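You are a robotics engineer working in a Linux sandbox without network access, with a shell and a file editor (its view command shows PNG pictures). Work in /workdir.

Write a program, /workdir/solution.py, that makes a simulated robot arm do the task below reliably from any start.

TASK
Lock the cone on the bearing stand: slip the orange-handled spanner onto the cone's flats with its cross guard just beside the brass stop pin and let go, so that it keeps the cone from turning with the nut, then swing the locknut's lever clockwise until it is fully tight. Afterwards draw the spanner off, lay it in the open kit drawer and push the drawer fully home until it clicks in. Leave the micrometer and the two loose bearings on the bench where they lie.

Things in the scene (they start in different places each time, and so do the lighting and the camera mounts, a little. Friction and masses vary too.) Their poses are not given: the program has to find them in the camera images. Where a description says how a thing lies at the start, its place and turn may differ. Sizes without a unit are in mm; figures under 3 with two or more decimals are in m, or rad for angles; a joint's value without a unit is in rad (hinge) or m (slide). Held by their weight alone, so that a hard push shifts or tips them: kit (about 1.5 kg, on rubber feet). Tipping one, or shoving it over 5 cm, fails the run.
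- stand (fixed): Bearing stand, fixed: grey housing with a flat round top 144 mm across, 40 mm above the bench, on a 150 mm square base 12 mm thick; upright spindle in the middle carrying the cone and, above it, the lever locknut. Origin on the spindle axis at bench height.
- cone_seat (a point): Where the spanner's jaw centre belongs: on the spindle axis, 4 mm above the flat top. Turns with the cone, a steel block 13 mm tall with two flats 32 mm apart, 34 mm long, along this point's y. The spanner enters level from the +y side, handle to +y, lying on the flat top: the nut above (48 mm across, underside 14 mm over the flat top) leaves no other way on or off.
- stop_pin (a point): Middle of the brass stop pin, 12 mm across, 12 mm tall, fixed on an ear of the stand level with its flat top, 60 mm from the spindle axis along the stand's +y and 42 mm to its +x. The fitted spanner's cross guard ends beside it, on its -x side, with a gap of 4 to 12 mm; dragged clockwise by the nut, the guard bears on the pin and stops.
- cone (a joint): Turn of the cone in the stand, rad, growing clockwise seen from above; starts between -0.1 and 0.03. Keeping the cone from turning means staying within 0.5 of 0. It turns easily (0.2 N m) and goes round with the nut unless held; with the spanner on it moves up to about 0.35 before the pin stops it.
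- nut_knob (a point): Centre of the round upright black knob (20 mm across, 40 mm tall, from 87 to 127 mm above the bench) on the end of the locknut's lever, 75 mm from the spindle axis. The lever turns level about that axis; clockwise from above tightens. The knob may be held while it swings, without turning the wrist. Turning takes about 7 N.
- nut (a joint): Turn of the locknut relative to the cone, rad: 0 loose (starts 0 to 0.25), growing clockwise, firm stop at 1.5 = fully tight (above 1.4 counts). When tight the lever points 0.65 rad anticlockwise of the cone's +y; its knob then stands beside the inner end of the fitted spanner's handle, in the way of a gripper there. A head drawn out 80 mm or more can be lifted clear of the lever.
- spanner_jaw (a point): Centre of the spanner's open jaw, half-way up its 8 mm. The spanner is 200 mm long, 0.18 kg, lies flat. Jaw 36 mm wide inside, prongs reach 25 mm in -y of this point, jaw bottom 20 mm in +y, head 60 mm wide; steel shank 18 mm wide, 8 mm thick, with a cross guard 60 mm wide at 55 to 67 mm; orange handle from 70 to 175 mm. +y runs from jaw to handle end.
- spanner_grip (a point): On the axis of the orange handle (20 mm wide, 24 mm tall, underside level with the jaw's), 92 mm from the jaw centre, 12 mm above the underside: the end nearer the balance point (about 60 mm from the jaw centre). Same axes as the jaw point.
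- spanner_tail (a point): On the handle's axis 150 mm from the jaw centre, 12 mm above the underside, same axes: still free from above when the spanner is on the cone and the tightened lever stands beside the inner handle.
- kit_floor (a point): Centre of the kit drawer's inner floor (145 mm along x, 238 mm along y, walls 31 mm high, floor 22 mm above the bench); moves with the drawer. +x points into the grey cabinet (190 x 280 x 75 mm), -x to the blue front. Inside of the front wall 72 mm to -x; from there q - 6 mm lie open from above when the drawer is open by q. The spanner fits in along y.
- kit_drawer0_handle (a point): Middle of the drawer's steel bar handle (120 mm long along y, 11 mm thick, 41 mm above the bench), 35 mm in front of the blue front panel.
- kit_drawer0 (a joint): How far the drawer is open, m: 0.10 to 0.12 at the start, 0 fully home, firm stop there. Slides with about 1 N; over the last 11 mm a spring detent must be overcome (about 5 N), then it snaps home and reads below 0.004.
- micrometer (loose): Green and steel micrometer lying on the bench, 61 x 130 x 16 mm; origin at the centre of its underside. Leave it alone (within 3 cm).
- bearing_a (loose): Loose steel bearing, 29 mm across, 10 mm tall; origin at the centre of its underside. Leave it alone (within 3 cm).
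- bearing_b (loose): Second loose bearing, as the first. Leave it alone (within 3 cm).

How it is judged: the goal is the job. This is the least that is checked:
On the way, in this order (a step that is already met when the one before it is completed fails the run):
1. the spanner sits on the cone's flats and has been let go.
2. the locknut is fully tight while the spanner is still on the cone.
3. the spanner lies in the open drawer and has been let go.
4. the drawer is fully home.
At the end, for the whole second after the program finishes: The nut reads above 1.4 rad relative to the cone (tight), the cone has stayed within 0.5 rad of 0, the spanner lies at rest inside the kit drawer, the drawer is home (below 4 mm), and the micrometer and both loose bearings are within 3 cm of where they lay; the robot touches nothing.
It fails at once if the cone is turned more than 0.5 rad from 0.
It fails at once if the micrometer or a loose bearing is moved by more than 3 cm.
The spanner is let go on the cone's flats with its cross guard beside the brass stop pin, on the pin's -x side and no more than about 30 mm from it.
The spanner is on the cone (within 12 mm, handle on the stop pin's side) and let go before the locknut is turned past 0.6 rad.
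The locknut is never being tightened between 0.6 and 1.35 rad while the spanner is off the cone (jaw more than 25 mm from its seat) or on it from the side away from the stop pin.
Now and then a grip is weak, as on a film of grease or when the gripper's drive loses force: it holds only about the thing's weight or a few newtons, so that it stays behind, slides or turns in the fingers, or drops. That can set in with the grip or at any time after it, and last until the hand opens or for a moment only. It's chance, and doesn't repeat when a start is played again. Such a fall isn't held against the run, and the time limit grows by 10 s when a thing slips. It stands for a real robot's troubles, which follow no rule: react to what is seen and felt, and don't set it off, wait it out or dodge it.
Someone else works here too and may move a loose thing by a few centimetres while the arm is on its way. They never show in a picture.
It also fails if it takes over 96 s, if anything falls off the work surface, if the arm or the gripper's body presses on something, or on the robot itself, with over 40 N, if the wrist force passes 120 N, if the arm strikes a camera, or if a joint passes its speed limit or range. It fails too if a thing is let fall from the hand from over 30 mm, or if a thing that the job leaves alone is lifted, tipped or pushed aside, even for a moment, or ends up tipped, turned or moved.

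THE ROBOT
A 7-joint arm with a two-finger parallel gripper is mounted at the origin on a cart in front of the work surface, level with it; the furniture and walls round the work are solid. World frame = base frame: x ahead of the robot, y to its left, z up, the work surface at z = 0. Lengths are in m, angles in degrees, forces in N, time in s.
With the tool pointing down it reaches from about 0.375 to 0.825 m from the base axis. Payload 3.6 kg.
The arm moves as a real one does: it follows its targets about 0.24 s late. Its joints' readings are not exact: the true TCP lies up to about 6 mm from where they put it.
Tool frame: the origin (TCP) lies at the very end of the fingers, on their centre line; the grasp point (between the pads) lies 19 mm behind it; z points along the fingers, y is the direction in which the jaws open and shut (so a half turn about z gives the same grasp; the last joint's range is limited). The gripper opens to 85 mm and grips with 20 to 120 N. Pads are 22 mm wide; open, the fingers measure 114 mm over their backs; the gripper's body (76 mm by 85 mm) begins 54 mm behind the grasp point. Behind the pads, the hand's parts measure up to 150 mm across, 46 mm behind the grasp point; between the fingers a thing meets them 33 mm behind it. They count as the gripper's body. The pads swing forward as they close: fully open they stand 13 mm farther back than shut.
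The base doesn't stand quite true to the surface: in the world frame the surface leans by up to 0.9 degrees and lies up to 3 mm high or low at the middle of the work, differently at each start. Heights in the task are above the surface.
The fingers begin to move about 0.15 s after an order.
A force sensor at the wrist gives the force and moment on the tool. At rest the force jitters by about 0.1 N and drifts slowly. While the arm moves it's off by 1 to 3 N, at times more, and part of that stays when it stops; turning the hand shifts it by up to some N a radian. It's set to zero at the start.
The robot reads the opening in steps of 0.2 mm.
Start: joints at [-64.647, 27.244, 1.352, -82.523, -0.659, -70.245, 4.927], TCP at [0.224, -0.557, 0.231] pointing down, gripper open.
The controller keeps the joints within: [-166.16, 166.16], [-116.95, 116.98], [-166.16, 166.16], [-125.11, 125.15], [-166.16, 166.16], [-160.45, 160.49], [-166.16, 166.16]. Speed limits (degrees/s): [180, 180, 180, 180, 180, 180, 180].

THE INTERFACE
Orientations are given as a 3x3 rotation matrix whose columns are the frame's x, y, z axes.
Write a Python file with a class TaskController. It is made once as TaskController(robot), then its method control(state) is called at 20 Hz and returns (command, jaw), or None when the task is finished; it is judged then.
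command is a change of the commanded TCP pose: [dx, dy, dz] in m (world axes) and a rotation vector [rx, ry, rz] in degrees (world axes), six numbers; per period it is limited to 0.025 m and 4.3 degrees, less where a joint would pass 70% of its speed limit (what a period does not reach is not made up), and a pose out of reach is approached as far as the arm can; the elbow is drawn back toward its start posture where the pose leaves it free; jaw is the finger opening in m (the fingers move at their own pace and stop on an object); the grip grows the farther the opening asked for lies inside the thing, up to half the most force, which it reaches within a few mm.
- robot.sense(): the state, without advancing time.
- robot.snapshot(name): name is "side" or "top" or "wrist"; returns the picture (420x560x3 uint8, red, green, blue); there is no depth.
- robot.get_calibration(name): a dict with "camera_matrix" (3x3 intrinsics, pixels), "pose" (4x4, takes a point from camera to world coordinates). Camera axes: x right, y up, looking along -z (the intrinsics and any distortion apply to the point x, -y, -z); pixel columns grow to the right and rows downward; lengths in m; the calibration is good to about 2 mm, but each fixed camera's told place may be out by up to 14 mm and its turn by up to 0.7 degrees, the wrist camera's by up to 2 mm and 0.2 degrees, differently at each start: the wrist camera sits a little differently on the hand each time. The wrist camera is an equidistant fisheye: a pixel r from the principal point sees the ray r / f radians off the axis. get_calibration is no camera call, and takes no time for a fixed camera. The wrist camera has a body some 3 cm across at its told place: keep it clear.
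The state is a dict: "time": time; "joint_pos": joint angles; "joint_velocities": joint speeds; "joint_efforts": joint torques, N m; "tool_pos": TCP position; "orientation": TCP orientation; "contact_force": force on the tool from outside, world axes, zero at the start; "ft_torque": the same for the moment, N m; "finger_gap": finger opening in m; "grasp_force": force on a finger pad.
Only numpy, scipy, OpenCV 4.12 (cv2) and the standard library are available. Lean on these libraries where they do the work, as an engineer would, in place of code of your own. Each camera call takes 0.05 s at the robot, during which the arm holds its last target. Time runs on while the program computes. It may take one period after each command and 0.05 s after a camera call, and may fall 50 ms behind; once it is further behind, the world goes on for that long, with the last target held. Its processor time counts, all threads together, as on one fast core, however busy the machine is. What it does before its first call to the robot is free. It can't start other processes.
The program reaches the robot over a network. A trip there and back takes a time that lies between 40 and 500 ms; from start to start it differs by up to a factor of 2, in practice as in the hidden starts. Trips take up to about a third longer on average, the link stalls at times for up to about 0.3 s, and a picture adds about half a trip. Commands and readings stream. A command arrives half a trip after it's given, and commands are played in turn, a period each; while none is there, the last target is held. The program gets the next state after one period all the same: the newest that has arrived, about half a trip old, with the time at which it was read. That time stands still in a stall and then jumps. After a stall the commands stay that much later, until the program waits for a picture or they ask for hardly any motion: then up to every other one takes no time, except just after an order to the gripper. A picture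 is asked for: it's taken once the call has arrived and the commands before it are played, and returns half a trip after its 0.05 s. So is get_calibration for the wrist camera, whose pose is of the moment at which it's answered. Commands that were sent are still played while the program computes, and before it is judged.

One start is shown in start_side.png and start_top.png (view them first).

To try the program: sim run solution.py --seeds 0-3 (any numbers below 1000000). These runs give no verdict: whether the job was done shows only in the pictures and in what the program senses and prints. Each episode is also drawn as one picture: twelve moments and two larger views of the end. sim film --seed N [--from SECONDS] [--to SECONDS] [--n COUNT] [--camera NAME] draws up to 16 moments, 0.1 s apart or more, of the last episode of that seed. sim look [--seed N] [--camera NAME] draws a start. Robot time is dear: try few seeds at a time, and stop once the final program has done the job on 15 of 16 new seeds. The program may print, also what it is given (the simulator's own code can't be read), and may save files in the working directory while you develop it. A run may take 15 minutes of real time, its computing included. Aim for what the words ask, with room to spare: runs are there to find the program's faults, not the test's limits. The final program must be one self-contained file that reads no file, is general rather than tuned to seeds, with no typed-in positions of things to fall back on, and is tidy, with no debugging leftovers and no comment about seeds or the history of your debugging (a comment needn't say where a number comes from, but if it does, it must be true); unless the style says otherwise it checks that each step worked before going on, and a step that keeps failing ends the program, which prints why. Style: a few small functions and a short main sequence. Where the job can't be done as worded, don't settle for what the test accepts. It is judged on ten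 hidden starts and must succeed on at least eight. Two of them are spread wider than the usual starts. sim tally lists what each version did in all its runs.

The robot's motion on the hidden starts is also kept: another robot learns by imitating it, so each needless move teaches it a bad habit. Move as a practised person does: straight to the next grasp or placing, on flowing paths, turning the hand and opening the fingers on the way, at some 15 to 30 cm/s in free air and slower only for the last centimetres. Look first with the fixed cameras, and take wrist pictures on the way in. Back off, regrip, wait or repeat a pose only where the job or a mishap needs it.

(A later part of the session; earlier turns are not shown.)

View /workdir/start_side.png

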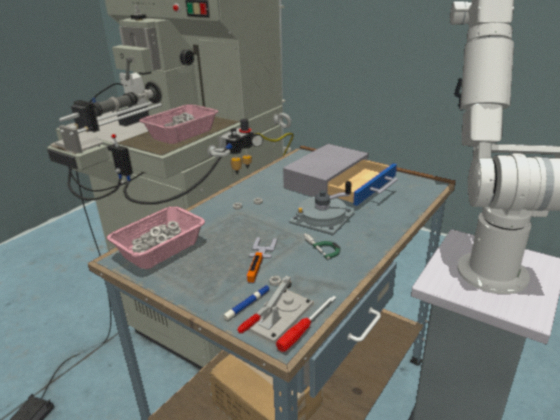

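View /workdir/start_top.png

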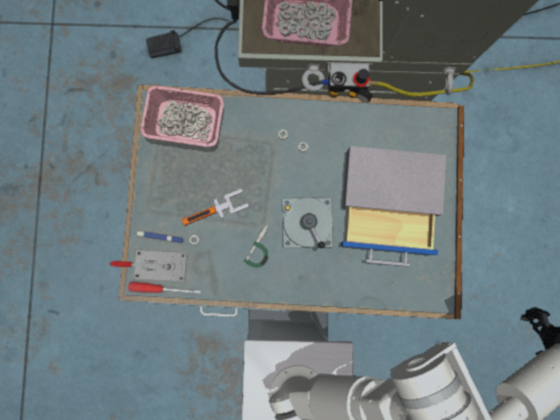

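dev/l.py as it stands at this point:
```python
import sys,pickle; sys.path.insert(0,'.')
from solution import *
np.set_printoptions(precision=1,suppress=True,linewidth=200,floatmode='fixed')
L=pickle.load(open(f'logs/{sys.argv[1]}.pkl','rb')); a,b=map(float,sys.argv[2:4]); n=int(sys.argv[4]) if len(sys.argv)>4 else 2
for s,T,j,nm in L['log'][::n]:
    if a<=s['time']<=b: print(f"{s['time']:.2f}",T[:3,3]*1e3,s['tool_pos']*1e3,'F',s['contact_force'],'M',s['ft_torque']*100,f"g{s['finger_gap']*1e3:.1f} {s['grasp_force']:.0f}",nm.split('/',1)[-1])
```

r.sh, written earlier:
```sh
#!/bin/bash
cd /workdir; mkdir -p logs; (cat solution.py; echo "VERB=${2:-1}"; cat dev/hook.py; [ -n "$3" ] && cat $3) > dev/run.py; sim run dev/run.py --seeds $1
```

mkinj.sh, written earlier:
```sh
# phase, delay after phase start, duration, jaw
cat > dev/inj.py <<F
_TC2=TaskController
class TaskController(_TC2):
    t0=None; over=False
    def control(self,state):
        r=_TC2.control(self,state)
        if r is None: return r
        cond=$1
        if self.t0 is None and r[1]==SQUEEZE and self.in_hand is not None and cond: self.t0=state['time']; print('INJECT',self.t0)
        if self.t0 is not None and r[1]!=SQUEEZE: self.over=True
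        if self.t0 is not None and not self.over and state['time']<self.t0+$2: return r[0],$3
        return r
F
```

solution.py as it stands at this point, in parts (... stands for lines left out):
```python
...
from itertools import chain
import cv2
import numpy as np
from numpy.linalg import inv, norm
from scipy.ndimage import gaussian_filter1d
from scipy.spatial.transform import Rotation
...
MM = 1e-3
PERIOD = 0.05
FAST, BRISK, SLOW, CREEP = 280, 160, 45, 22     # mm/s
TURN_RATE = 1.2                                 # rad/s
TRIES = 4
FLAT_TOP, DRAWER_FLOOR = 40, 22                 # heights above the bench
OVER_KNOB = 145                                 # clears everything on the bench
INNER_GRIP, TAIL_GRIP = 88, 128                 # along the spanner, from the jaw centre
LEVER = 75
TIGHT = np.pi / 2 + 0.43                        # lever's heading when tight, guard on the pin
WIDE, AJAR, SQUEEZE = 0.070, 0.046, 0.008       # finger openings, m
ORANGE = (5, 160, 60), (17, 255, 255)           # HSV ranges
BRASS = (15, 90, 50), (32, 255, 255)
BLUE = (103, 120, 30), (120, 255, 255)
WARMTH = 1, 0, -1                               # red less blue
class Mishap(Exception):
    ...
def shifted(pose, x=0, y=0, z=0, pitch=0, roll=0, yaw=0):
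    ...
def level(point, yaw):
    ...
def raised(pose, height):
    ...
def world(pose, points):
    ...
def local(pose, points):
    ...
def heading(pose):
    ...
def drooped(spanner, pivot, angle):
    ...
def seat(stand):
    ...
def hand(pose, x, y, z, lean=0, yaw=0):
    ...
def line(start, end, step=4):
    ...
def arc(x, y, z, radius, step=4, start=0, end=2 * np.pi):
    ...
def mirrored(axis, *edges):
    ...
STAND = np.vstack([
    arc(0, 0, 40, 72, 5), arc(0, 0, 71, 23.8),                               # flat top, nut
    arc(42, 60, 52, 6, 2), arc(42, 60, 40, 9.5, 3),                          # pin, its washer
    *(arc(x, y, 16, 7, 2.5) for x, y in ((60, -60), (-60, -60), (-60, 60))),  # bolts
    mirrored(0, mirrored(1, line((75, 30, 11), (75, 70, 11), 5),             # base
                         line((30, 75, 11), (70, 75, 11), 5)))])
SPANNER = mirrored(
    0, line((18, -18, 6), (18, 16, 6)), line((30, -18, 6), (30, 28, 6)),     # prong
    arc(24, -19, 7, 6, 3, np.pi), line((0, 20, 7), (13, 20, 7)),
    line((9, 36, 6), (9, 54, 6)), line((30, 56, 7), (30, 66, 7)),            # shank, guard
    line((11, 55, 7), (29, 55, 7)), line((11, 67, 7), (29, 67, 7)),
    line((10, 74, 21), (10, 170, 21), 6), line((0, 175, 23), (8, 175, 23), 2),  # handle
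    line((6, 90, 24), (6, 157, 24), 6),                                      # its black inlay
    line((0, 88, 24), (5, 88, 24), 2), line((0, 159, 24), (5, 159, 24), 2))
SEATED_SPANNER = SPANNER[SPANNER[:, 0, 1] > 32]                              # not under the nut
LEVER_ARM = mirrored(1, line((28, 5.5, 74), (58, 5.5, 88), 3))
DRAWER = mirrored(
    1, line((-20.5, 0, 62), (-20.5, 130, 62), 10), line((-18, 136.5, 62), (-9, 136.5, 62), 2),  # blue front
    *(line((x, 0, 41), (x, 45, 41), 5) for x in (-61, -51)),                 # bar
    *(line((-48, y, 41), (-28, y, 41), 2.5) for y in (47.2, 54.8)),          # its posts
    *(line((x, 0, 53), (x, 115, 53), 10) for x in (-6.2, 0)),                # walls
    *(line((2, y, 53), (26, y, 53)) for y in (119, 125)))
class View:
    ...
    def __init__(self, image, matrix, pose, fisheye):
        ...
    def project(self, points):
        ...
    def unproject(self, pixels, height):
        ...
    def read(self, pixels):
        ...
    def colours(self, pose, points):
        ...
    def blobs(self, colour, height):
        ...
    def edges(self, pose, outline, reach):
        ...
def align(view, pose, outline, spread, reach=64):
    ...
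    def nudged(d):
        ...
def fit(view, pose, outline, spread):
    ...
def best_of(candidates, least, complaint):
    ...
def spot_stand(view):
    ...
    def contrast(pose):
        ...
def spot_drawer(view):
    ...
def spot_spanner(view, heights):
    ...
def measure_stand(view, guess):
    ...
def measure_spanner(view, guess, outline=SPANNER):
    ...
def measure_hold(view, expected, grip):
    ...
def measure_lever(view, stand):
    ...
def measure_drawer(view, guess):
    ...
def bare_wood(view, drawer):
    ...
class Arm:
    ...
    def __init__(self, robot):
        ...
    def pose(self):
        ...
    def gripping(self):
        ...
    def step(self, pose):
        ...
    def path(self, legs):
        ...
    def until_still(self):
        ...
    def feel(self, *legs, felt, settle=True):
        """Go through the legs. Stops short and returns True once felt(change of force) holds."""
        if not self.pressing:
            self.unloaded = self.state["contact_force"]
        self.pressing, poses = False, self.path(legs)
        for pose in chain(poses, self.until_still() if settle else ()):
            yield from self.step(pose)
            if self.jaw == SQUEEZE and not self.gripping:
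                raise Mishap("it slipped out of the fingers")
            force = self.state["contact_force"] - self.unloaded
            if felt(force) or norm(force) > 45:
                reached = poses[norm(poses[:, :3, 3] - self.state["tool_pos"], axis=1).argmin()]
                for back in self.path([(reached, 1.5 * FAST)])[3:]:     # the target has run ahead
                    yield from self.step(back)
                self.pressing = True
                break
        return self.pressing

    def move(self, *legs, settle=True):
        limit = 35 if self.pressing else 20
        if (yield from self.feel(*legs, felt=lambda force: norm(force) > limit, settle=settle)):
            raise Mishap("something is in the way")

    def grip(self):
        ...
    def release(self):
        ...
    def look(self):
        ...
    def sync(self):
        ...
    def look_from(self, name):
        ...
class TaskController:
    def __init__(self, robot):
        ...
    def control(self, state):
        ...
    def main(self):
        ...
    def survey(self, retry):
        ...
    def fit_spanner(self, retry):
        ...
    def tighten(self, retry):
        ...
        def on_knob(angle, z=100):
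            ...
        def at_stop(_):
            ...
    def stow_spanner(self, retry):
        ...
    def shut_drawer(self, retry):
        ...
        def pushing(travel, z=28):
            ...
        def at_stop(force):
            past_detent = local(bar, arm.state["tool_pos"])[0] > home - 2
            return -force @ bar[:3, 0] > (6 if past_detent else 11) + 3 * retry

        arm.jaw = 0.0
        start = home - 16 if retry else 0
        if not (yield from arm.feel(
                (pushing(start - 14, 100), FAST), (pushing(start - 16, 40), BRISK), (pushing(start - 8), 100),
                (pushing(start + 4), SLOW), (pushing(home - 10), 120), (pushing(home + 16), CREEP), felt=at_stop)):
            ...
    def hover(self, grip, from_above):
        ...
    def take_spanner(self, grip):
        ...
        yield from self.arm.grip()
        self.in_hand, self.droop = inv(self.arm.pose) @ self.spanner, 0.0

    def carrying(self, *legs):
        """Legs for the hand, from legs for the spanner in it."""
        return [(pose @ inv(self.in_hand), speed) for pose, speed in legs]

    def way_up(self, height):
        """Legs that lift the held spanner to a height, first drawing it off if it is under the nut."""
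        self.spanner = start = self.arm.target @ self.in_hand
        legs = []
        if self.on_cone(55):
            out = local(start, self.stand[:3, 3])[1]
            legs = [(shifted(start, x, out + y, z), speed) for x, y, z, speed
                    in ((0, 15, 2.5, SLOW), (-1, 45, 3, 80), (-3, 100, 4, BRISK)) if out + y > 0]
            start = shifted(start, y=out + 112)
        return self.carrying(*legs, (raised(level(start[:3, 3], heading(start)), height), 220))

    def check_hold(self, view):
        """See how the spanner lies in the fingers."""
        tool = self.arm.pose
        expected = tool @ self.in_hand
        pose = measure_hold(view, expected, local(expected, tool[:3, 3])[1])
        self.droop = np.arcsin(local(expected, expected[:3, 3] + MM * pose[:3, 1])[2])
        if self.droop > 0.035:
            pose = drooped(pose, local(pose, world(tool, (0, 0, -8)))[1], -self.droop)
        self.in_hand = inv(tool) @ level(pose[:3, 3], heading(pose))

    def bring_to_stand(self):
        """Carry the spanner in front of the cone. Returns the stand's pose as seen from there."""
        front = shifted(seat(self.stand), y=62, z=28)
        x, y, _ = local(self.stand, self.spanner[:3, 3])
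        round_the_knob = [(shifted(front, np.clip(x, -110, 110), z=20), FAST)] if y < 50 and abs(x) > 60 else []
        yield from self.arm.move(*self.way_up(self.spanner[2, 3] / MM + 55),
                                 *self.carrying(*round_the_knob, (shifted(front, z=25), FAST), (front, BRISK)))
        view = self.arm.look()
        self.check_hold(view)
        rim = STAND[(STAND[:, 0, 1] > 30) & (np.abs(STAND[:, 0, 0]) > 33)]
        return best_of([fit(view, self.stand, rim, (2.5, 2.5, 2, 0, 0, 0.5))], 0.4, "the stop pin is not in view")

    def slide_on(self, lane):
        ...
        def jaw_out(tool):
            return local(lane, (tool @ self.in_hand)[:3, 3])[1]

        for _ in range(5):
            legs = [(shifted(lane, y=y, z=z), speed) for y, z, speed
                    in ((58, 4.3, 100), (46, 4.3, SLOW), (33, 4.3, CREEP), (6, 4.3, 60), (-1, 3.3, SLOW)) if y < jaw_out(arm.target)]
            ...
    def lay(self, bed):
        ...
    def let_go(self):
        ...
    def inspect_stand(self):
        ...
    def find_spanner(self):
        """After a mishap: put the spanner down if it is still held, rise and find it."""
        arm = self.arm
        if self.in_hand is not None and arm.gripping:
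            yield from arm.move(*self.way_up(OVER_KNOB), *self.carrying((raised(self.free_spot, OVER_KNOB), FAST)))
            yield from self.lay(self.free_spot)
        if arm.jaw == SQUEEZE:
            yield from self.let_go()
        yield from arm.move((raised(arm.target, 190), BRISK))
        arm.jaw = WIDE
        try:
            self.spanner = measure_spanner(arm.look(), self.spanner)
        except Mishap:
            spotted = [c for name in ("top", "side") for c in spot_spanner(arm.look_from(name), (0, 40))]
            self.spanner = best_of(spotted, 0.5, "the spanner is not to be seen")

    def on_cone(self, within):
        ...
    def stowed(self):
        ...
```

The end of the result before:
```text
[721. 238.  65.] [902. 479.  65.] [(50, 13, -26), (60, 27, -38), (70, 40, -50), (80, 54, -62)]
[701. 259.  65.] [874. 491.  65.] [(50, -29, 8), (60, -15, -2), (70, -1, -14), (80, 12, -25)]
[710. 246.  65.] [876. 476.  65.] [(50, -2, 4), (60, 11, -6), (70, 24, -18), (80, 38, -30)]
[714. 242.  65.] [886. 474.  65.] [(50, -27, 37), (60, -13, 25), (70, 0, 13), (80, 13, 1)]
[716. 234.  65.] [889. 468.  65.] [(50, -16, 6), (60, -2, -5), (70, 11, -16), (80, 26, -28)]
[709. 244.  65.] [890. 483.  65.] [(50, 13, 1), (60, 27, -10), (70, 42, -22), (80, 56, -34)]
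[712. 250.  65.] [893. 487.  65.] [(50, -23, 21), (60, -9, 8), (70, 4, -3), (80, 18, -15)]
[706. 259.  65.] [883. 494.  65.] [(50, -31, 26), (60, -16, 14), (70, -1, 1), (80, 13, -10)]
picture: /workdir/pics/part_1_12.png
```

```bash
cd /workdir; python3 - <<'E'
s=open('solution.py').read()
def cut(a,b,new):
    global s
    i=s.index(a); j=s.index(b,i) if b else len(s); s=s[:i]+new+s[j:]
def rep(a,b):
    global s
    assert a in s,a
    s=s.replace(a,b)
cut("    def way_up","    def check_hold",'''    def way_up(self, height):
        """Legs that lift the held spanner to a height. From the cone it is drawn off first, and the
        tail rises as soon as the prongs are past the nut, to clear whatever stands behind it."""
        self.spanner = start = self.arm.target @ self.in_hand
        legs = []
        if self.on_cone(55):
            seated = local(start, self.stand[:3, 3])[1]
            legs = [(drooped(shifted(start, x, seated + y, z), -25, -tail_up), speed)
                    for x, y, z, tail_up, speed in ((0, 15, 2.5, 0, SLOW), (-1, 42, 3, 0, 80),
                                                    (-1, 60, 6, 0.24, 120), (3, 100, 18, 0.24, BRISK))
                    if seated + y > 0]
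            start = shifted(start, 4, seated + 112)
        return self.carrying(*legs, (raised(level(start[:3, 3], heading(start)), height), 220))

''')
rep("y=62, z=28)","y=56, z=32)")
rep("((58, 4.3, 100), (46, 4.3, SLOW), (33, 4.3, CREEP)","((52, 11, 100), (50, 4.3, SLOW), (33, 4.3, CREEP)")
rep("z=20), FAST)] if y < 50","z=16), FAST)] if y < 45"); rep("shifted(front, z=25)","shifted(front, z=22)")
rep('''            spotted = [c for name in ("top", "side") for c in spot_spanner(arm.look_from(name), (0, 40))]
            self.spanner = best_of(spotted, 0.5, "the spanner is not to be seen")
''','''            spotted = [c for name in ("top", "side") for c in spot_spanner(arm.look_from(name), [0])]
            self.spanner = best_of(spotted, 0.45, "the spanner is not to be seen")
            yield from arm.move((hand(self.spanner, 0, 70, 190), FAST))
            self.spanner = measure_spanner(arm.look(), self.spanner)
''')
open('solution.py','w').write(s)
E
bash dev/mkinj.sh "self.lever is None" 9 0.0196; dev/r.sh 12-13 1 dev/inj.py | grep -v drawn;  bash dev/mkinj.sh "self.lever is not None and local(self.stand,state['tool_pos'])[1]>205" 9 0.0196; dev/r.sh 15-16 1 dev/inj.py | grep -v drawn
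```

```text
seed 12: ran (51.83 s, 0.67 s of it while the program computed)
  peaks (forces smoothed over 0.04 s; joint_speed as a share of its limit): {'wrist_N': 42.41, 'joint_speed': 0.38}
  printed:
    INJECT 7.85
      hold t=10.0 droop -0.4 [-0.1  1.4  0.9] [-0.  -0.   0.7] sc 0.83
      slide 2.4s [array([-1.2, 47.8,  4.3]), array([-1.7, 38.6,  2.1]), array([-1.2, 23.7,  3.8])] [-0.8  3.3  3.4] Fmax [1.7 0.8 2. ]
       measure_lever 2.15
    log 663_36
       measure_lever 0.4
    stow_spanner: something is in the way
    stow_spanner: something is in the way
    stow_spanner: something is in the way
      in drawer False [ 45.8 360.9  -2.1] [ 0.   0.  27.4] open None
      hold t=39.4 droop -0.8 [-0.4 -0.2  0.5] [-0.1 -0.1 -0.1] sc 0.84
      hold t=41.8 droop -1.3 [-0.4 -0.7  2.4] [-0.  -0.  -0.3] sc 0.88
      in drawer True [ 50.9 -73.8  21.5] [-0.  -0.   0.2] open 106.5
      wood [-3.5]
    Done: nut tight, spanner in the drawer, drawer home.
      F {'tighten/feel': 19, 'tighten/release': 16, 'stow_spanner/take_spanner': 16, 'stow_spanner/move': 39, 'stow_spanner/find_spanner': 43, 'shut_drawer/feel': 17, 'shut_drawer/move': 12} j7max 134 j4 -117 weak [8.1]
seed 13: ran (52.12 s, 0.57 s of it while the program computed)
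  peaks (forces smoothed over 0.04 s; joint_speed as a share of its limit): {'wrist_N': 58.91, 'joint_speed': 0.56}; upsets: ['spanner was moved 32 mm at 3.1 s']
  printed:
    INJECT 7.95
      hold t=9.8 droop 0.4 [ 0.  -0.3 -0.1] [ 0.  -0.   0.7] sc 0.81
      slide 2.4s [array([-0. , 48.2,  5.8]), array([-1. , 38.1,  1.5]), array([-0.5, 24.9,  3.3])] [-0.3  1.1  3.2] Fmax [0.9 1.6 0.9]
       measure_lever 2.02
    log 668_33
       measure_lever 0.39
    stow_spanner: something is in the way
    stow_spanner: something is in the way
      in drawer False [ 65.2 372.2   2. ] [0.  0.  1.1] open None
      hold t=39.8 droop 0.5 [ 0.4 -0.  -0.5] [ 0.  -0.  -0.1] sc 0.80
      hold t=42.2 droop 0.0 [-0.6 -0.2  1. ] [-0.1  0.  -0.4] sc 0.85
      in drawer True [ 57.  -74.7  19.4] [-0.  -0.   0.4] open 114.0
      wood [-3.5]
    Done: nut tight, spanner in the drawer, drawer home.
      F {'fit_spanner/take_spanner': 21, 'tighten/feel': 21, 'tighten/release': 19, 'stow_spanner/take_spanner': 12, 'stow_spanner/move': 23, 'stow_spanner/find_spanner': 60, 'shut_drawer/feel': 14, 'shut_drawer/move': 10} j7max 133 j4 -117 weak [8.2, 25.7]
2 run
seed 15: ran (39.7 s, 0.42 s of it while the program computed)
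  peaks (forces smoothed over 0.04 s; joint_speed as a share of its limit): {'wrist_N': 18.71, 'joint_speed': 0.39}
  printed:
      hold t=9.9 droop -1.7 [ 0.5 -1.   1.7] [-0. -0. -0.] sc 0.81
      slide 2.4s [array([-0.2, 47.8,  5.4]), array([-0.5, 37.9,  2.3]), array([-0.8, 24.5,  3.1])] [-0.4  1.2  3.1] Fmax [0.7 1.2 5.4]
       measure_lever 2.17
    log 586_15
       measure_lever 0.42
    INJECT 26.1167
      hold t=26.9 droop 1.3 [-0.3 -0.3 -2.1] [0.9 0.  0.1] sc 0.86
      hold t=29.6 droop -0.3 [-0.3 -0.4  2.2] [-0.   0.  -0.1] sc 0.89
      in drawer True [ 49.7 -73.9  22.3] [-0.   0.  -0.3] open 99.5
      wood []
    Done: nut tight, spanner in the drawer, drawer home.
      F {'tighten/feel': 19, 'tighten/release': 17, 'stow_spanner/move': 11, 'shut_drawer/feel': 17, 'shut_drawer/move': 16} j7max 138 j4 -116 weak [26.4]
seed 16: ran (40.78 s, 0.52 s of it while the program computed)
  peaks (forces smoothed over 0.04 s; joint_speed as a share of its limit): {'wrist_N': 18.83, 'joint_speed': 0.4}; upsets: ['spanner was moved 20 mm at 3.2 s']
  printed:
      hold t=10.2 droop -0.9 [-0.7 -2.9  1.4] [-0.   0.1  0.1] sc 0.80
      slide 2.5s [array([ 0.2, 48.2,  8.2]), array([-0.2, 37.7,  3.3]), array([-0.2, 26.1,  3.3])] [ 0.2 -0.7  3.5] Fmax [0.6 0.8 1. ]
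       measure_lever 2.17
    log 540_35
       measure_lever 0.37
    INJECT 26.7667
      hold t=27.6 droop -0.9 [-0.3 -1.2  3.3] [0.8 0.  0.2] sc 0.84
      hold t=30.1 droop -1.7 [-0.2 -0.2  1.5] [ 0.   0.1 -0.1] sc 0.88
      in drawer True [ 56.3 -76.6  19.8] [ 0.  -0.   0.1] open 117.0
      wood [-4.]
    Done: nut tight, spanner in the drawer, drawer home.
      F {'tighten/feel': 22, 'tighten/release': 19, 'stow_spanner/move': 11, 'shut_drawer/feel': 21, 'shut_drawer/move': 16} j7max 134 j4 -119 weak [27.0]
2 run
```

```bash
cd /workdir; python3 dev/l.py 663_36 25 31 2 | cut -c1-130;echo; python3 dev/l.py 668_33 25.3 29.5 2| cut -c1-130;  sim film --seed 13 --from 26 --to 28.5 --n 6 --camera top
```

```text
25.05 [696.5 163.7  48.3] [695.1 164.7  47.7] F [0.2 1.7 5.7] M [-22.7 -23.3 -12.2] g18.6 62 move/feel
25.15 [697.2 166.6  48.8] [695.1 164.7  47.6] F [-0.6  1.5  6.7] M [-30.2 -13.0 -13.2] g18.6 62 move/feel
25.25 [698.2 170.7  49.4] [695.1 164.7  47.6] F [-0.6  0.8  6.4] M [-43.8 -13.5 -12.5] g18.6 62 move/feel
25.34 [699.5 175.6  50.1] [695.1 164.7  47.6] F [-0.1 -0.3  5.3] M [-54.3 -22.1 -11.4] g18.6 62 move/feel
25.45 [700.9 181.7  50.5] [695.0 164.7  47.8] F [-0.0 -1.8  1.5] M [-57.5 -19.6  -4.0] g18.6 62 move/feel
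25.55 [702.5 188.9  50.7] [695.6 166.8  48.0] F [ 0.2 -1.8 -0.2] M [-51.3 -21.3   4.2] g18.6 61 move/feel
25.65 [704.1 196.2  49.7] [697.1 175.6  48.6] F [ 0.9  1.5 -0.5] M [ -5.4 -33.4  20.7] g18.6 61 move/feel
25.75 [705.5 202.5  45.6] [698.4 182.4  49.2] F [ 0.9  0.2 -2.2] M [ -4.5 -35.3  23.8] g18.6 61 move/feel
25.85 [706.7 207.5  37.5] [700.0 188.7  49.6] F [ 0.3  0.7 -1.2] M [ -2.6 -29.9  21.2] g18.6 61 move/feel
25.95 [708.2 212.7  28.6] [701.7 195.4  48.8] F [ 0.4  0.6 -1.3] M [ -2.6 -24.5  18.0] g18.6 61 move/feel
26.05 [710.8 220.5  23.3] [702.7 202.9  45.2] F [-0.9  1.6 -1.7] M [12.6 -6.9  2.7] g18.6 61 move/feel
26.15 [714.8 231.7  23.9] [704.2 208.3  39.2] F [0.4 0.4 1.7] M [-19.2  -5.1  -0.0] g18.6 62 move/feel
26.25 [719.0 243.4  30.8] [705.6 214.5  32.3] F [-1.1  1.5  2.6] M [-27.1  -2.7  -1.1] g18.6 62 move/feel
26.35 [722.1 252.0  44.2] [707.8 223.3  26.6] F [-1.5  1.4 -1.1] M [ 12.2 -10.2   1.1] g18.6 61 move/feel
26.45 [723.8 257.0  63.1] [710.2 233.7  24.9] F [-0.4  1.1 -2.8] M [ 25.9 -13.1   3.3] g18.6 61 move/feel
26.55 [724.9 260.3  84.6] [708.7 242.8  28.2] F [-11.1  -9.4  -8.7] M [-159.7  186.5   -3.6] g18.6 60 move/feel
26.65 [722.3 253.0  61.4] [706.2 250.2  33.2] F [-25.8  -5.6  -5.3] M [-53.0 440.7  -6.1] g18.6 62 move/feel
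26.74 [720.4 247.4  43.3] [705.2 256.5  40.2] F [-24.1  -5.3 -21.4] M [-41.4 434.9   6.1] g18.6 70 move/feel
26.85 [719.3 244.2  33.0] [702.7 261.1  48.6] F [-35.0 -11.3 -11.7] M [-182.6  612.4   -7.1] g18.6 66 move/feel
26.95 [719.0 243.4  30.8] [702.6 261.4  48.5] F [-35.6  -7.2  -7.9] M [-116.8  625.1  -13.8] g18.6 69 move/feel
27.05 [719.1 243.5  37.2] [703.0 260.6  45.9] F [-37.4  -2.3  20.3] M [-87.7 647.5 -45.7] g18.6 78 find_spanner/move/feel
27.14 [719.1 243.6  42.5] [704.1 258.2  40.8] F [-34.8  -3.0  22.4] M [-100.6  577.8  -57.2] g18.6 80 find_spanner/move/feel
27.25 [719.1 243.7  45.4] [704.9 256.3  37.2] F [-35.0  -3.8  20.1] M [-113.3  559.7  -70.0] g18.6 82 find_spanner/move/feel
27.35 [719.1 243.7  46.4] [705.0 256.2  37.0] F [-35.1  -4.2  21.3] M [-130.8  563.1  -70.9] g18.6 83 find_spanner/move/feel
27.44 [719.1 243.7  46.4] [705.0 256.0  37.2] F [-32.3  -1.8  12.1] M [-64.5 513.4 -62.2] g18.6 79 find_spanner/move/feel
27.55 [719.1 243.7  46.4] [704.9 256.1  37.5] F [-27.9  -1.0   3.7] M [-32.4 447.5 -46.2] g18.6 75 find_spanner/move/feel
27.65 [719.1 243.7  46.8] [704.8 256.1  37.7] F [-26.1  -0.8  -0.5] M [-15.1 415.2 -38.2] g18.6 73 find_spanner/move/feel
27.75 [719.1 243.7  50.6] [704.8 256.2  37.8] F [-25.0  -0.5  -1.9] M [ -7.5 400.5 -35.0] g18.6 72 find_spanner/move/feel
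27.85 [719.2 243.9  61.6] [704.8 256.2  37.8] F [-24.2  -0.3  -2.9] M [ -5.7 389.8 -32.7] g18.6 71 find_spanner/move/feel
27.95 [719.2 244.1  79.8] [704.7 256.2  38.2] F [-22.7  -0.5  -6.9] M [  2.0 364.7 -27.1] g18.6 70 find_spanner/move/feel
28.05 [719.3 244.3 101.4] [704.4 256.5  40.0] F [-19.3  -0.2 -14.3] M [ 26.7 329.2  -2.9] g18.6 65 find_spanner/move/feel
28.15 [718.2 244.5 122.5] [702.7 258.0  47.3] F [-23.7   2.9 -16.2] M [ 52.7 418.8   8.4] g18.6 63 find_spanner/move/feel
28.25 [711.8 244.0 139.3] [700.6 260.4  60.4] F [-28.5   3.3  -7.5] M [ 89.6 503.5  17.3] g18.6 65 find_spanner/move/feel
28.35 [695.8 242.6 148.7] [704.6 261.6  81.6] F [-3.5 -1.5 -3.8] M [ 23.4  50.0 -76.2] g18.6 63 find_spanner/move/feel
28.45 [671.6 240.3 151.6] [714.2 254.7 106.2] F [0.6 1.5 0.6] M [ 17.4 -13.0   2.9] g18.6 64 find_spanner/move/feel
28.55 [644.1 237.7 151.9] [711.3 245.2 123.6] F [-0.2 -0.2 -0.8] M [  8.2 -13.6   3.7] g18.6 64 find_spanner/move/feel
28.65 [616.2 235.0 151.9] [698.2 247.5 135.3] F [ 0.1  2.5 -1.4] M [ 14.7 -10.7   3.3] g18.6 64 find_spanner/move/feel
28.75 [588.3 232.4 151.9] [679.2 246.3 142.4] F [ 0.3  2.0 -1.4] M [14.6 -6.6  3.2] g18.6 64 find_spanner/move/feel
28.85 [560.4 229.7 151.9] [656.4 243.2 146.1] F [-0.2  1.1 -0.0] M [10.5 -6.9  1.8] g18.6 64 find_spanner/move/feel
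28.95 [532.6 227.1 151.9] [630.5 241.3 148.0] F [-0.9  0.8 -1.6] M [ 9.3 -4.7  3.2] g18.6 64 find_spanner/move/feel
29.04 [506.5 224.6 151.9] [605.8 239.1 148.9] F [-0.6  0.4 -0.3] M [12.2 -4.1  1.6] g18.6 64 find_spanner/move/feel
29.15 [487.0 222.7 151.9] [576.1 236.0 149.6] F [-1.2  0.1 -0.8] M [12.1 -3.4  0.9] g18.6 64 find_spanner/move/feel
29.25 [477.4 221.8 151.9] [548.6 233.5 150.0] F [-0.2  1.1 -2.2] M [10.8  0.9  2.5] g18.6 64 find_spanner/move/feel
29.34 [475.0 221.6 151.9] [525.0 231.3 150.3] F [-0.4  0.5 -1.4] M [13.1  2.6 -0.2] g18.6 64 find_spanner/move/feel
29.45 [474.9 221.5 151.9] [501.1 228.9 150.6] F [-2.1 -0.5 -1.3] M [10.5  2.4  1.6] g18.6 64 find_spanner/move/feel
29.55 [474.9 221.5 151.9] [486.5 229.3 150.5] F [-1.8 -0.1 -1.6] M [ 9.9  8.4 -1.1] g18.6 64 find_spanner/move/feel
29.64 [474.9 221.5 151.9] [478.5 230.8 150.5] F [-1.8  1.7 -2.0] M [28.8 13.3 -0.0] g18.6 64 find_spanner/move/feel
29.75 [474.9 221.5 151.9] [475.6 227.7 150.8] F [-0.4 -0.2 -1.9] M [11.9  4.4 -0.1] g18.6 64 find_spanner/move/feel
29.85 [474.9 221.5 151.9] [475.0 224.8 151.2] F [-0.4  0.3 -1.5] M [11.9  4.5  1.3] g18.6 64 find_spanner/move/feel
29.95 [474.9 221.5 151.9] [476.1 221.8 151.4] F [ 0.1 -0.8 -1.8] M [ 6.2 -0.3  1.4] g18.6 64 find_spanner/move/feel
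30.05 [474.9 221.5 150.7] [475.6 222.6 151.5] F [-0.4  0.4 -1.8] M [13.7  4.6  0.4] g18.6 64 find_spanner/lay/feel
30.15 [474.9 221.5 145.6] [474.4 224.2 151.6] F [-0.7  0.4 -1.9] M [13.3  3.7 -0.1] g18.6 64 find_spanner/lay/feel
30.25 [474.9 221.5 134.7] [474.0 224.1 151.6] F [-0.6  0.4 -2.1] M [12.1  3.0  1.6] g18.6 64 find_spanner/lay/feel
30.35 [474.9 221.5 119.9] [474.2 223.8 151.7] F [-0.5 -0.2 -1.6] M [9.6 2.4 0.7] g18.6 64 find_spanner/lay/feel
30.45 [474.9 221.5 103.9] [474.6 224.5 148.0] F [-0.8  0.2 -1.2] M [10.9  2.8  0.7] g18.6 64 find_spanner/lay/feel
30.55 [474.9 221.5  87.9] [474.3 224.6 138.7] F [-0.9 -0.4 -2.0] M [12.4  1.6 -0.0] g18.6 64 find_spanner/lay/feel
30.65 [474.9 221.5  71.9] [474.1 224.6 125.8] F [-0.7 -0.2 -1.4] M [11.7  1.3  0.7] g18.6 64 find_spanner/lay/feel
30.75 [474.9 221.5  55.9] [474.0 224.6 111.3] F [-0.7  0.1 -1.5] M [11.9  0.9 -0.3] g18.6 64 find_spanner/lay/feel
30.85 [474.9 221.5  40.7] [474.0 224.6  96.0] F [ 0.4  1.3 -1.9] M [11.6 -0.0  0.7] g18.6 64 find_spanner/lay/feel
30.95 [474.9 221.5  28.2] [474.0 224.7  80.4] F [-0.6 -0.5 -2.2] M [12.2  2.0  0.3] g18.6 64 find_spanner/lay/feel

25.36 [695.0 164.5  45.7] [694.7 162.1  44.5] F [3.8 2.3 4.7] M [-10.2 -36.8  10.4] g18.8 62 move/feel
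25.46 [695.8 168.3  46.4] [694.7 162.1  44.5] F [4.3 2.3 5.9] M [-12.7 -38.5  10.7] g18.8 62 move/feel
25.56 [696.9 173.3  47.1] [694.7 162.2  44.4] F [4.4 1.4 2.9] M [ -6.1 -49.6  16.3] g18.8 62 move/feel
25.66 [698.1 179.7  47.6] [694.6 162.2  44.0] F [4.7 1.4 1.7] M [ -6.0 -53.0  19.5] g19.4 26 move/feel
25.76 [699.4 187.1  47.7] [694.3 162.2  44.0] F [5.4 2.1 1.0] M [  7.2 -72.5  24.2] g19.6 20 move/feel
25.86 [700.8 194.3  46.2] [693.8 162.3  44.4] F [ 4.5  0.9 -1.3] M [-19.1 -62.8  27.0] g19.6 20 move/feel
25.96 [701.9 200.4  41.3] [695.7 162.8  46.2] F [ 2.2 -0.1 -0.4] M [-27.1 -15.2  18.3] g19.6 17 move/feel
26.06 [702.9 205.3  32.7] [696.8 170.8  46.9] F [ 2.5  0.3 -1.3] M [-17.8 -27.3  18.9] g19.6 16 move/feel
26.16 [704.4 211.0  24.2] [697.8 179.5  47.1] F [ 3.0  1.6 -1.4] M [-11.6 -26.3  19.9] g19.6 17 move/feel
26.26 [707.0 219.8  20.3] [699.2 187.4  46.6] F [ 3.1  0.7 -0.6] M [-19.9 -30.8  23.0] g18.6 64 move/feel
26.35 [710.8 231.7  22.5] [700.3 194.6  44.2] F [2.4 0.8 2.0] M [-36.8 -22.9  23.8] g18.6 64 move/feel
26.45 [714.4 243.0  31.1] [701.2 199.3  39.2] F [2.2 1.1 3.4] M [-52.8  -9.2  12.3] g18.6 64 move/feel
26.56 [716.8 250.7  46.0] [702.0 205.4  31.9] F [1.5 1.5 5.1] M [-94.2  -1.1  -5.4] g18.6 64 move/feel
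26.66 [718.2 255.1  65.7] [703.2 214.6  25.9] F [2.3 2.3 3.6] M [-66.1  -8.9  -2.6] g18.6 64 move/feel
26.76 [719.0 258.3  87.4] [705.0 228.7  22.3] F [ 4.5  3.6 -4.4] M [ 54.5 -40.0   2.5] g18.6 63 move/feel
26.86 [719.9 261.4 109.1] [706.4 242.6  24.8] F [ 0.4  4.4 -4.3] M [52.8 -6.7 -3.6] g18.6 63 move/feel
26.96 [720.7 264.3 129.0] [706.9 248.7  32.9] F [-7.1  1.5 -3.4] M [  7.5 142.2 -16.0] g18.6 63 move/feel
27.05 [721.3 266.3 143.4] [705.2 253.3  39.8] F [-12.3  -1.3  -8.8] M [ -8.7 229.1  -6.7] g18.6 63 move/feel
27.16 [720.0 261.8 115.0] [702.4 262.2  55.9] F [-22.1   3.0  -6.9] M [ 43.3 394.2  -9.3] g18.6 63 move/feel
27.26 [718.6 257.0  85.0] [705.6 267.8  77.3] F [-1.5  2.7 -6.8] M [35.5 16.2 -3.9] g18.6 63 move/feel
27.36 [717.5 252.9  59.8] [716.3 268.3 102.7] F [ 1.5  2.0 -1.3] M [ 28.4 -14.5   0.2] g18.6 63 move/feel
27.46 [717.0 251.1  48.3] [720.1 265.1 120.1] F [1.3 2.9 1.1] M [24.6 -4.0 -3.0] g18.6 63 move/feel
27.55 [716.8 250.7  46.0] [722.1 258.5 121.0] F [ 1.6 -0.5 -1.9] M [ 5.1 -4.8 -3.7] g18.6 63 move/feel
27.66 [716.8 250.7  47.6] [721.6 259.2 106.5] F [ 1.2  1.8 -2.2] M [27.4 -3.4 -2.8] g18.6 63 find_spanner/move/feel
27.76 [716.9 250.8  54.6] [718.9 258.3  83.7] F [ 1.2  3.4 -4.1] M [33.6 -8.2 -1.1] g18.6 63 find_spanner/move/feel
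27.86 [716.9 251.0  69.6] [717.7 255.5  70.6] F [-0.9 -0.1 31.9] M [-49.9  46.7  -8.2] g18.6 70 find_spanner/move/feel
27.96 [716.9 251.0  69.6] [720.5 253.4  68.0] F [-8.4  3.4 53.3] M [-64.9 186.9 -27.5] g18.6 76 find_spanner/move/feel
28.06 [716.9 251.0  69.6] [721.1 253.3  68.0] F [-14.0   2.1  56.6] M [-103.8  293.0  -38.4] g18.6 76 find_spanner/move/feel
28.16 [716.9 251.0  70.0] [721.1 253.4  68.2] F [-9.0  3.3 46.8] M [-57.9 189.3 -27.4] g18.6 75 find_spanner/move/feel
28.26 [716.9 251.0  73.8] [720.9 253.5  68.4] F [ 2.1  2.4 22.4] M [-16.8 -25.8  -1.3] g18.6 71 find_spanner/move/feel
28.35 [716.9 251.1  84.8] [720.5 253.3  68.4] F [ 3.7  3.7 13.2] M [ 32.0 -57.4   1.8] g18.6 70 find_spanner/move/feel
28.46 [717.0 251.2 103.0] [718.9 252.4  68.3] F [2.3 3.5 8.1] M [ 38.6 -32.9  -0.2] g18.6 70 find_spanner/move/feel
28.56 [715.7 251.7 123.5] [717.8 252.1  68.5] F [2.2 2.9 1.7] M [ 21.2 -26.3   0.5] g18.6 68 find_spanner/move/feel
28.66 [708.8 253.6 139.9] [715.3 253.3  70.3] F [ 2.0  2.4 -4.1] M [33.9 -6.5 -4.4] g18.6 68 find_spanner/move/feel
28.76 [692.6 257.8 148.8] [714.1 257.0  80.5] F [ 0.6  3.5 -4.5] M [48.4 -2.3 -4.9] g18.6 68 find_spanner/move/feel
28.86 [668.7 264.1 151.4] [714.9 255.5  96.8] F [ 1.2  2.2 -2.4] M [28.1 -8.8 -2.1] g18.6 68 find_spanner/move/feel
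28.96 [641.9 271.0 151.6] [714.5 252.9 114.9] F [ 1.4  3.1 -2.1] M [24.8 -9.8 -1.4] g18.6 68 find_spanner/move/feel
29.06 [614.8 278.1 151.6] [710.4 249.3 130.4] F [ 4.5  3.2 -2.7] M [ 74.4 -74.6  22.1] g18.6 68 find_spanner/move/feel
29.16 [588.6 284.9 151.6] [697.7 252.7 141.5] F [ 2.4  4.6 -2.4] M [ 66.7 -22.4  -2.9] g18.6 68 find_spanner/move/feel
29.26 [567.5 290.3 151.6] [678.0 257.9 147.3] F [ 1.5  1.5 -2.7] M [13.3 -6.9 -2.2] g18.6 68 find_spanner/move/feel
29.35 [555.5 293.5 151.6] [656.6 264.5 150.0] F [ 1.6  1.8 -3.7] M [17.8 -4.6 -2.1] g18.6 68 find_spanner/move/feel
29.46 [551.7 294.5 151.6] [629.3 272.5 151.7] F [ 1.5  2.1 -2.1] M [16.2 -1.5 -2.2] g18.6 68 find_spanner/move/feel
picture: /workdir/pics/part_2_13.png
```

```bash
cd /workdir; python3 - <<'E'
s=open('solution.py').read()
def cut(a,b,new):
    global s
    i=s.index(a); j=s.index(b,i) if b else len(s); s=s[:i]+new+s[j:]
def rep(a,b):
    global s
    assert a in s,a
    s=s.replace(a,b)
rep("-25, -tail_up","-25, tail_up")
cut("        self.pressing, poses = False","    def move(",'''        self.pressing, poses = False, self.path(legs)
        for count, pose in enumerate(chain(poses, self.until_still() if settle else ()), 1):
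            yield from self.step(pose)
            if self.jaw == SQUEEZE and not self.gripping:
                raise Mishap("it slipped out of the fingers")
            force = self.state["contact_force"] - self.unloaded
            if felt(force) or norm(force) > 45:
                self.pressing = True
                yield from self.give_way(poses[:count])
                break
        return self.pressing

    def give_way(self, poses):
        """The target runs ahead of the arm: take it back along its path to where the arm is."""
        while len(poses) - 1 > norm(poses[:, :3, 3] - self.state["tool_pos"], axis=1).argmin():
            slow = len(poses) > 3 and norm(poses[-1, :3, 3] - poses[-4, :3, 3]) < 0.005
            poses = poses[:-3 if slow else -1]
            yield from self.step(poses[-1])

''')
rep("(pushing(home - 10), 120), (pushing(home + 16), CREEP), felt=at_stop)):","(pushing(home - 12), 120), (pushing(home - 4), CREEP),\n                (pushing(home + 14), 15), felt=at_stop)):")
open('solution.py','w').write(s)
E
bash dev/mkinj.sh "self.lever is None" 9 0.0199; dev/r.sh 12-13 1 dev/inj.py | grep -v drawn;  bash dev/mkinj.sh "self.lever is not None and local(self.stand,state['tool_pos'])[1]>205" 9 0.0199; dev/r.sh 17-18 1 dev/inj.py | grep -v drawn
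```

```text
seed 12: ran (63.45 s, 1.28 s of it while the program computed)
  peaks (forces smoothed over 0.04 s; joint_speed as a share of its limit): {'wrist_N': 18.97, 'joint_speed': 0.38}
  printed:
    INJECT 7.7917
      t=9.9 v2 n=116 sc=0.43 [672.6  88.   74. ] [ 3.6 -0.2 -4.6]  d [ 2.7 -5.1 -0.8] [ 3.6 -0.   2. ]
      hold t=9.9 droop 34.7 [-0.9  2.5 -1.4] [-0.  -0.   0.1] sc 0.71
      slide 9.7s [array([-1.9, 48. ,  5. ]), array([-0.2, 46.2,  5.1]), array([-0.2, 46.2,  5.1])] [-1.6 48.1  4.6] Fmax [ 1.9 15.3  6.9]
    fit_spanner: the jaw does not go onto the cone
    log 665_35
      hold t=34.1 droop -1.2 [-0.   0.1  1.2] [ 0.  -0.1  0.1] sc 0.83
      slide 2.4s [array([-0. , 48.1,  6.5]), array([-0.3, 37.5,  2.3]), array([-0.6, 23.7,  3.1])] [-0.   0.4  3.2] Fmax [1.  1.6 5.9]
       measure_lever 2.15
       measure_lever 0.4
      hold t=50.5 droop -1.0 [-1.1 -1.8  2.9] [-2.8  0.  -0.2] sc 0.87
      hold t=53.4 droop 1.1 [-0.2  0.2  1.6] [ 0.  -0.  -0.1] sc 0.90
      in drawer True [ 51.5 -75.8  21.9] [-0. -0.  0.] open 107.5
      wood [-4.]
    Done: nut tight, spanner in the drawer, drawer home.
      F {'fit_spanner/take_spanner': 15, 'fit_spanner/slide_on': 18, 'fit_spanner/find_spanner': 20, 'tighten/feel': 15, 'tighten/release': 18, 'shut_drawer/feel': 16, 'shut_drawer/move': 17} j7max 130 j4 -117 weak [8.0]
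seed 13: ran (60.78 s, 0.68 s of it while the program computed)
  peaks (forces smoothed over 0.04 s; joint_speed as a share of its limit): {'wrist_N': 32.45, 'joint_speed': 0.38}; upsets: ['spanner was moved 32 mm at 3.1 s']
  printed:
    INJECT 7.8833
      t=9.8 v2 n=116 sc=0.33 [675.6  93.7  59.8] [12.4 -0.6 -2. ]  d [  3.4  -3.4 -12.3] [12.2 -0.1  2.2]
      hold t=9.8 droop 42.5 [-1.9  1.8 -2.6] [-0.2  0.  -0.4] sc 0.76
      slide 7.6s [array([-1.5, 63.8, 31.2]), array([-1.5, 63.8, 31.2]), array([-1.5, 63.8, 31.2])] [-0.1 77.1  5.4] Fmax [ 4.5 20.  18.8]
    fit_spanner: the jaw does not go onto the cone
    log 669_36
      hold t=30.9 droop 0.5 [-0.8  0.2 -1.2] [ 0.  -0.1  0. ] sc 0.80
      slide 2.4s [array([-0.2, 48.5,  5.8]), array([-0.9, 38. ,  1.4]), array([-0.4, 25.9,  2.9])] [-0.2  0.6  2.8] Fmax [0.8 1.  1.1]
       measure_lever 2.02
       measure_lever 0.39
      hold t=48.1 droop -1.0 [-0.6 -0.   0.2] [-2.9 -0.   0.2] sc 0.84
      hold t=50.5 droop 1.9 [ 0.  -0.1  1.3] [-0.  -0.1 -0. ] sc 0.88
      in drawer True [ 55.6 -73.1  19.5] [ 0.  -0.   0.2] open 114.0
      wood []
    Done: nut tight, spanner in the drawer, drawer home.
      F {'fit_spanner/take_spanner': 22, 'fit_spanner/slide_on': 34, 'tighten/feel': 17, 'tighten/release': 25, 'shut_drawer/feel': 15, 'shut_drawer/move': 14} j7max 129 j4 -117 weak [8.1]
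2 run
seed 17: stopped at 41.34 s: the arm or the gripper's body pressed on something with over 40 N (arm upper2 on ring_fixture_c0) (41.34 s, 1.85 s of it while the program computed)
  peaks (forces smoothed over 0.04 s; joint_speed as a share of its limit): {'wrist_N': 45.78, 'joint_speed': 0.68}
  printed:
      hold t=9.7 droop 0.4 [-0.2 -0.8 -0.8] [-0.1  0.1  0.5] sc 0.81
      slide 2.4s [array([-0.4, 48.5,  5.2]), array([-0.6, 38.6,  3. ]), array([-0.4, 26. ,  3. ])] [0.4 1.2 3.3] Fmax [3.8 1.1 1.5]
       measure_lever 2.15
    log 502_71
       measure_lever 0.41
    INJECT 26.4
      hold t=26.8 droop 1.2 [-1.  0. -3.] [-2.4 -0.  -0.2] sc 0.86
    stow_spanner: something is in the way
    stow_spanner: the spanner is not in view
seed 18: ran (54.68 s, 1.13 s of it while the program computed)
  peaks (forces smoothed over 0.04 s; joint_speed as a share of its limit): {'wrist_N': 19.03, 'joint_speed': 0.44}; upsets: ['spanner was moved 35 mm at 5.1 s']
  printed:
      t=4.6 v0 n=284 sc=0.56 [627.6  80.3   4.3] [ -0.    0.  -11.8]  d [ 0.  -1.2  4.3] [-0.   0.   0.3]
      hold t=10.2 droop -0.0 [-0.8  0.1 -0.8] [-0.  -0.  -0.1] sc 0.78
      slide 2.4s [array([-0.6, 48.4,  5.8]), array([-1.2, 37.4,  1.8]), array([-0.7, 24.3,  3.9])] [-0.5  0.9  3.4] Fmax [0.7 0.8 1.2]
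       measure_lever 2.0
    log 624_78
       measure_lever 0.38
    INJECT 26.2917
      hold t=26.7 droop 1.3 [-1.1  0.4 -2.1] [-2.8 -0.1 -0.2] sc 0.90
      t=29.6 v6 n=140 sc=0.30 [ 473.1 -293.   135.4] [4.2 0.2 2.3]  d [ -5.6   1.1 -14. ] [ 4.3  0.  -2.4]
      t=29.6 v6 n=140 sc=0.31 [ 473.  -292.9  135. ] [4.5 0.2 2.3]  d [-1.4  0.1  0.3] [-0.8 -0.  -0.5]
      t=29.6 v6 n=140 sc=0.30 [ 474.  -290.8  135.9] [13.4  0.5  3. ]  d [-0.8  1.8 -0.1] [ 4.6 -0.  -0.1]
    stow_spanner: the spanner is out of place in the fingers
      in drawer False [101.6 409.9  -2.1] [ -0.    0.  -26.5] open None
      hold t=41.3 droop 1.1 [-0.6 -0.1 -0.3] [ 0.1 -0.1 -0.1] sc 0.77
      hold t=44.1 droop -0.0 [ 0.6 -0.1  1.1] [ 0.1 -0.   0.4] sc 0.86
      in drawer True [ 56.2 -75.4  22.4] [-0.  0. -0.] open 118.5
      wood [-5.  -4.5]
    Done: nut tight, spanner in the drawer, drawer home.
      F {'tighten/feel': 15, 'tighten/release': 17, 'stow_spanner/move': 11, 'shut_drawer/feel': 16, 'shut_drawer/move': 19} j7max 143 j4 -119 weak [26.7]
2 run
```

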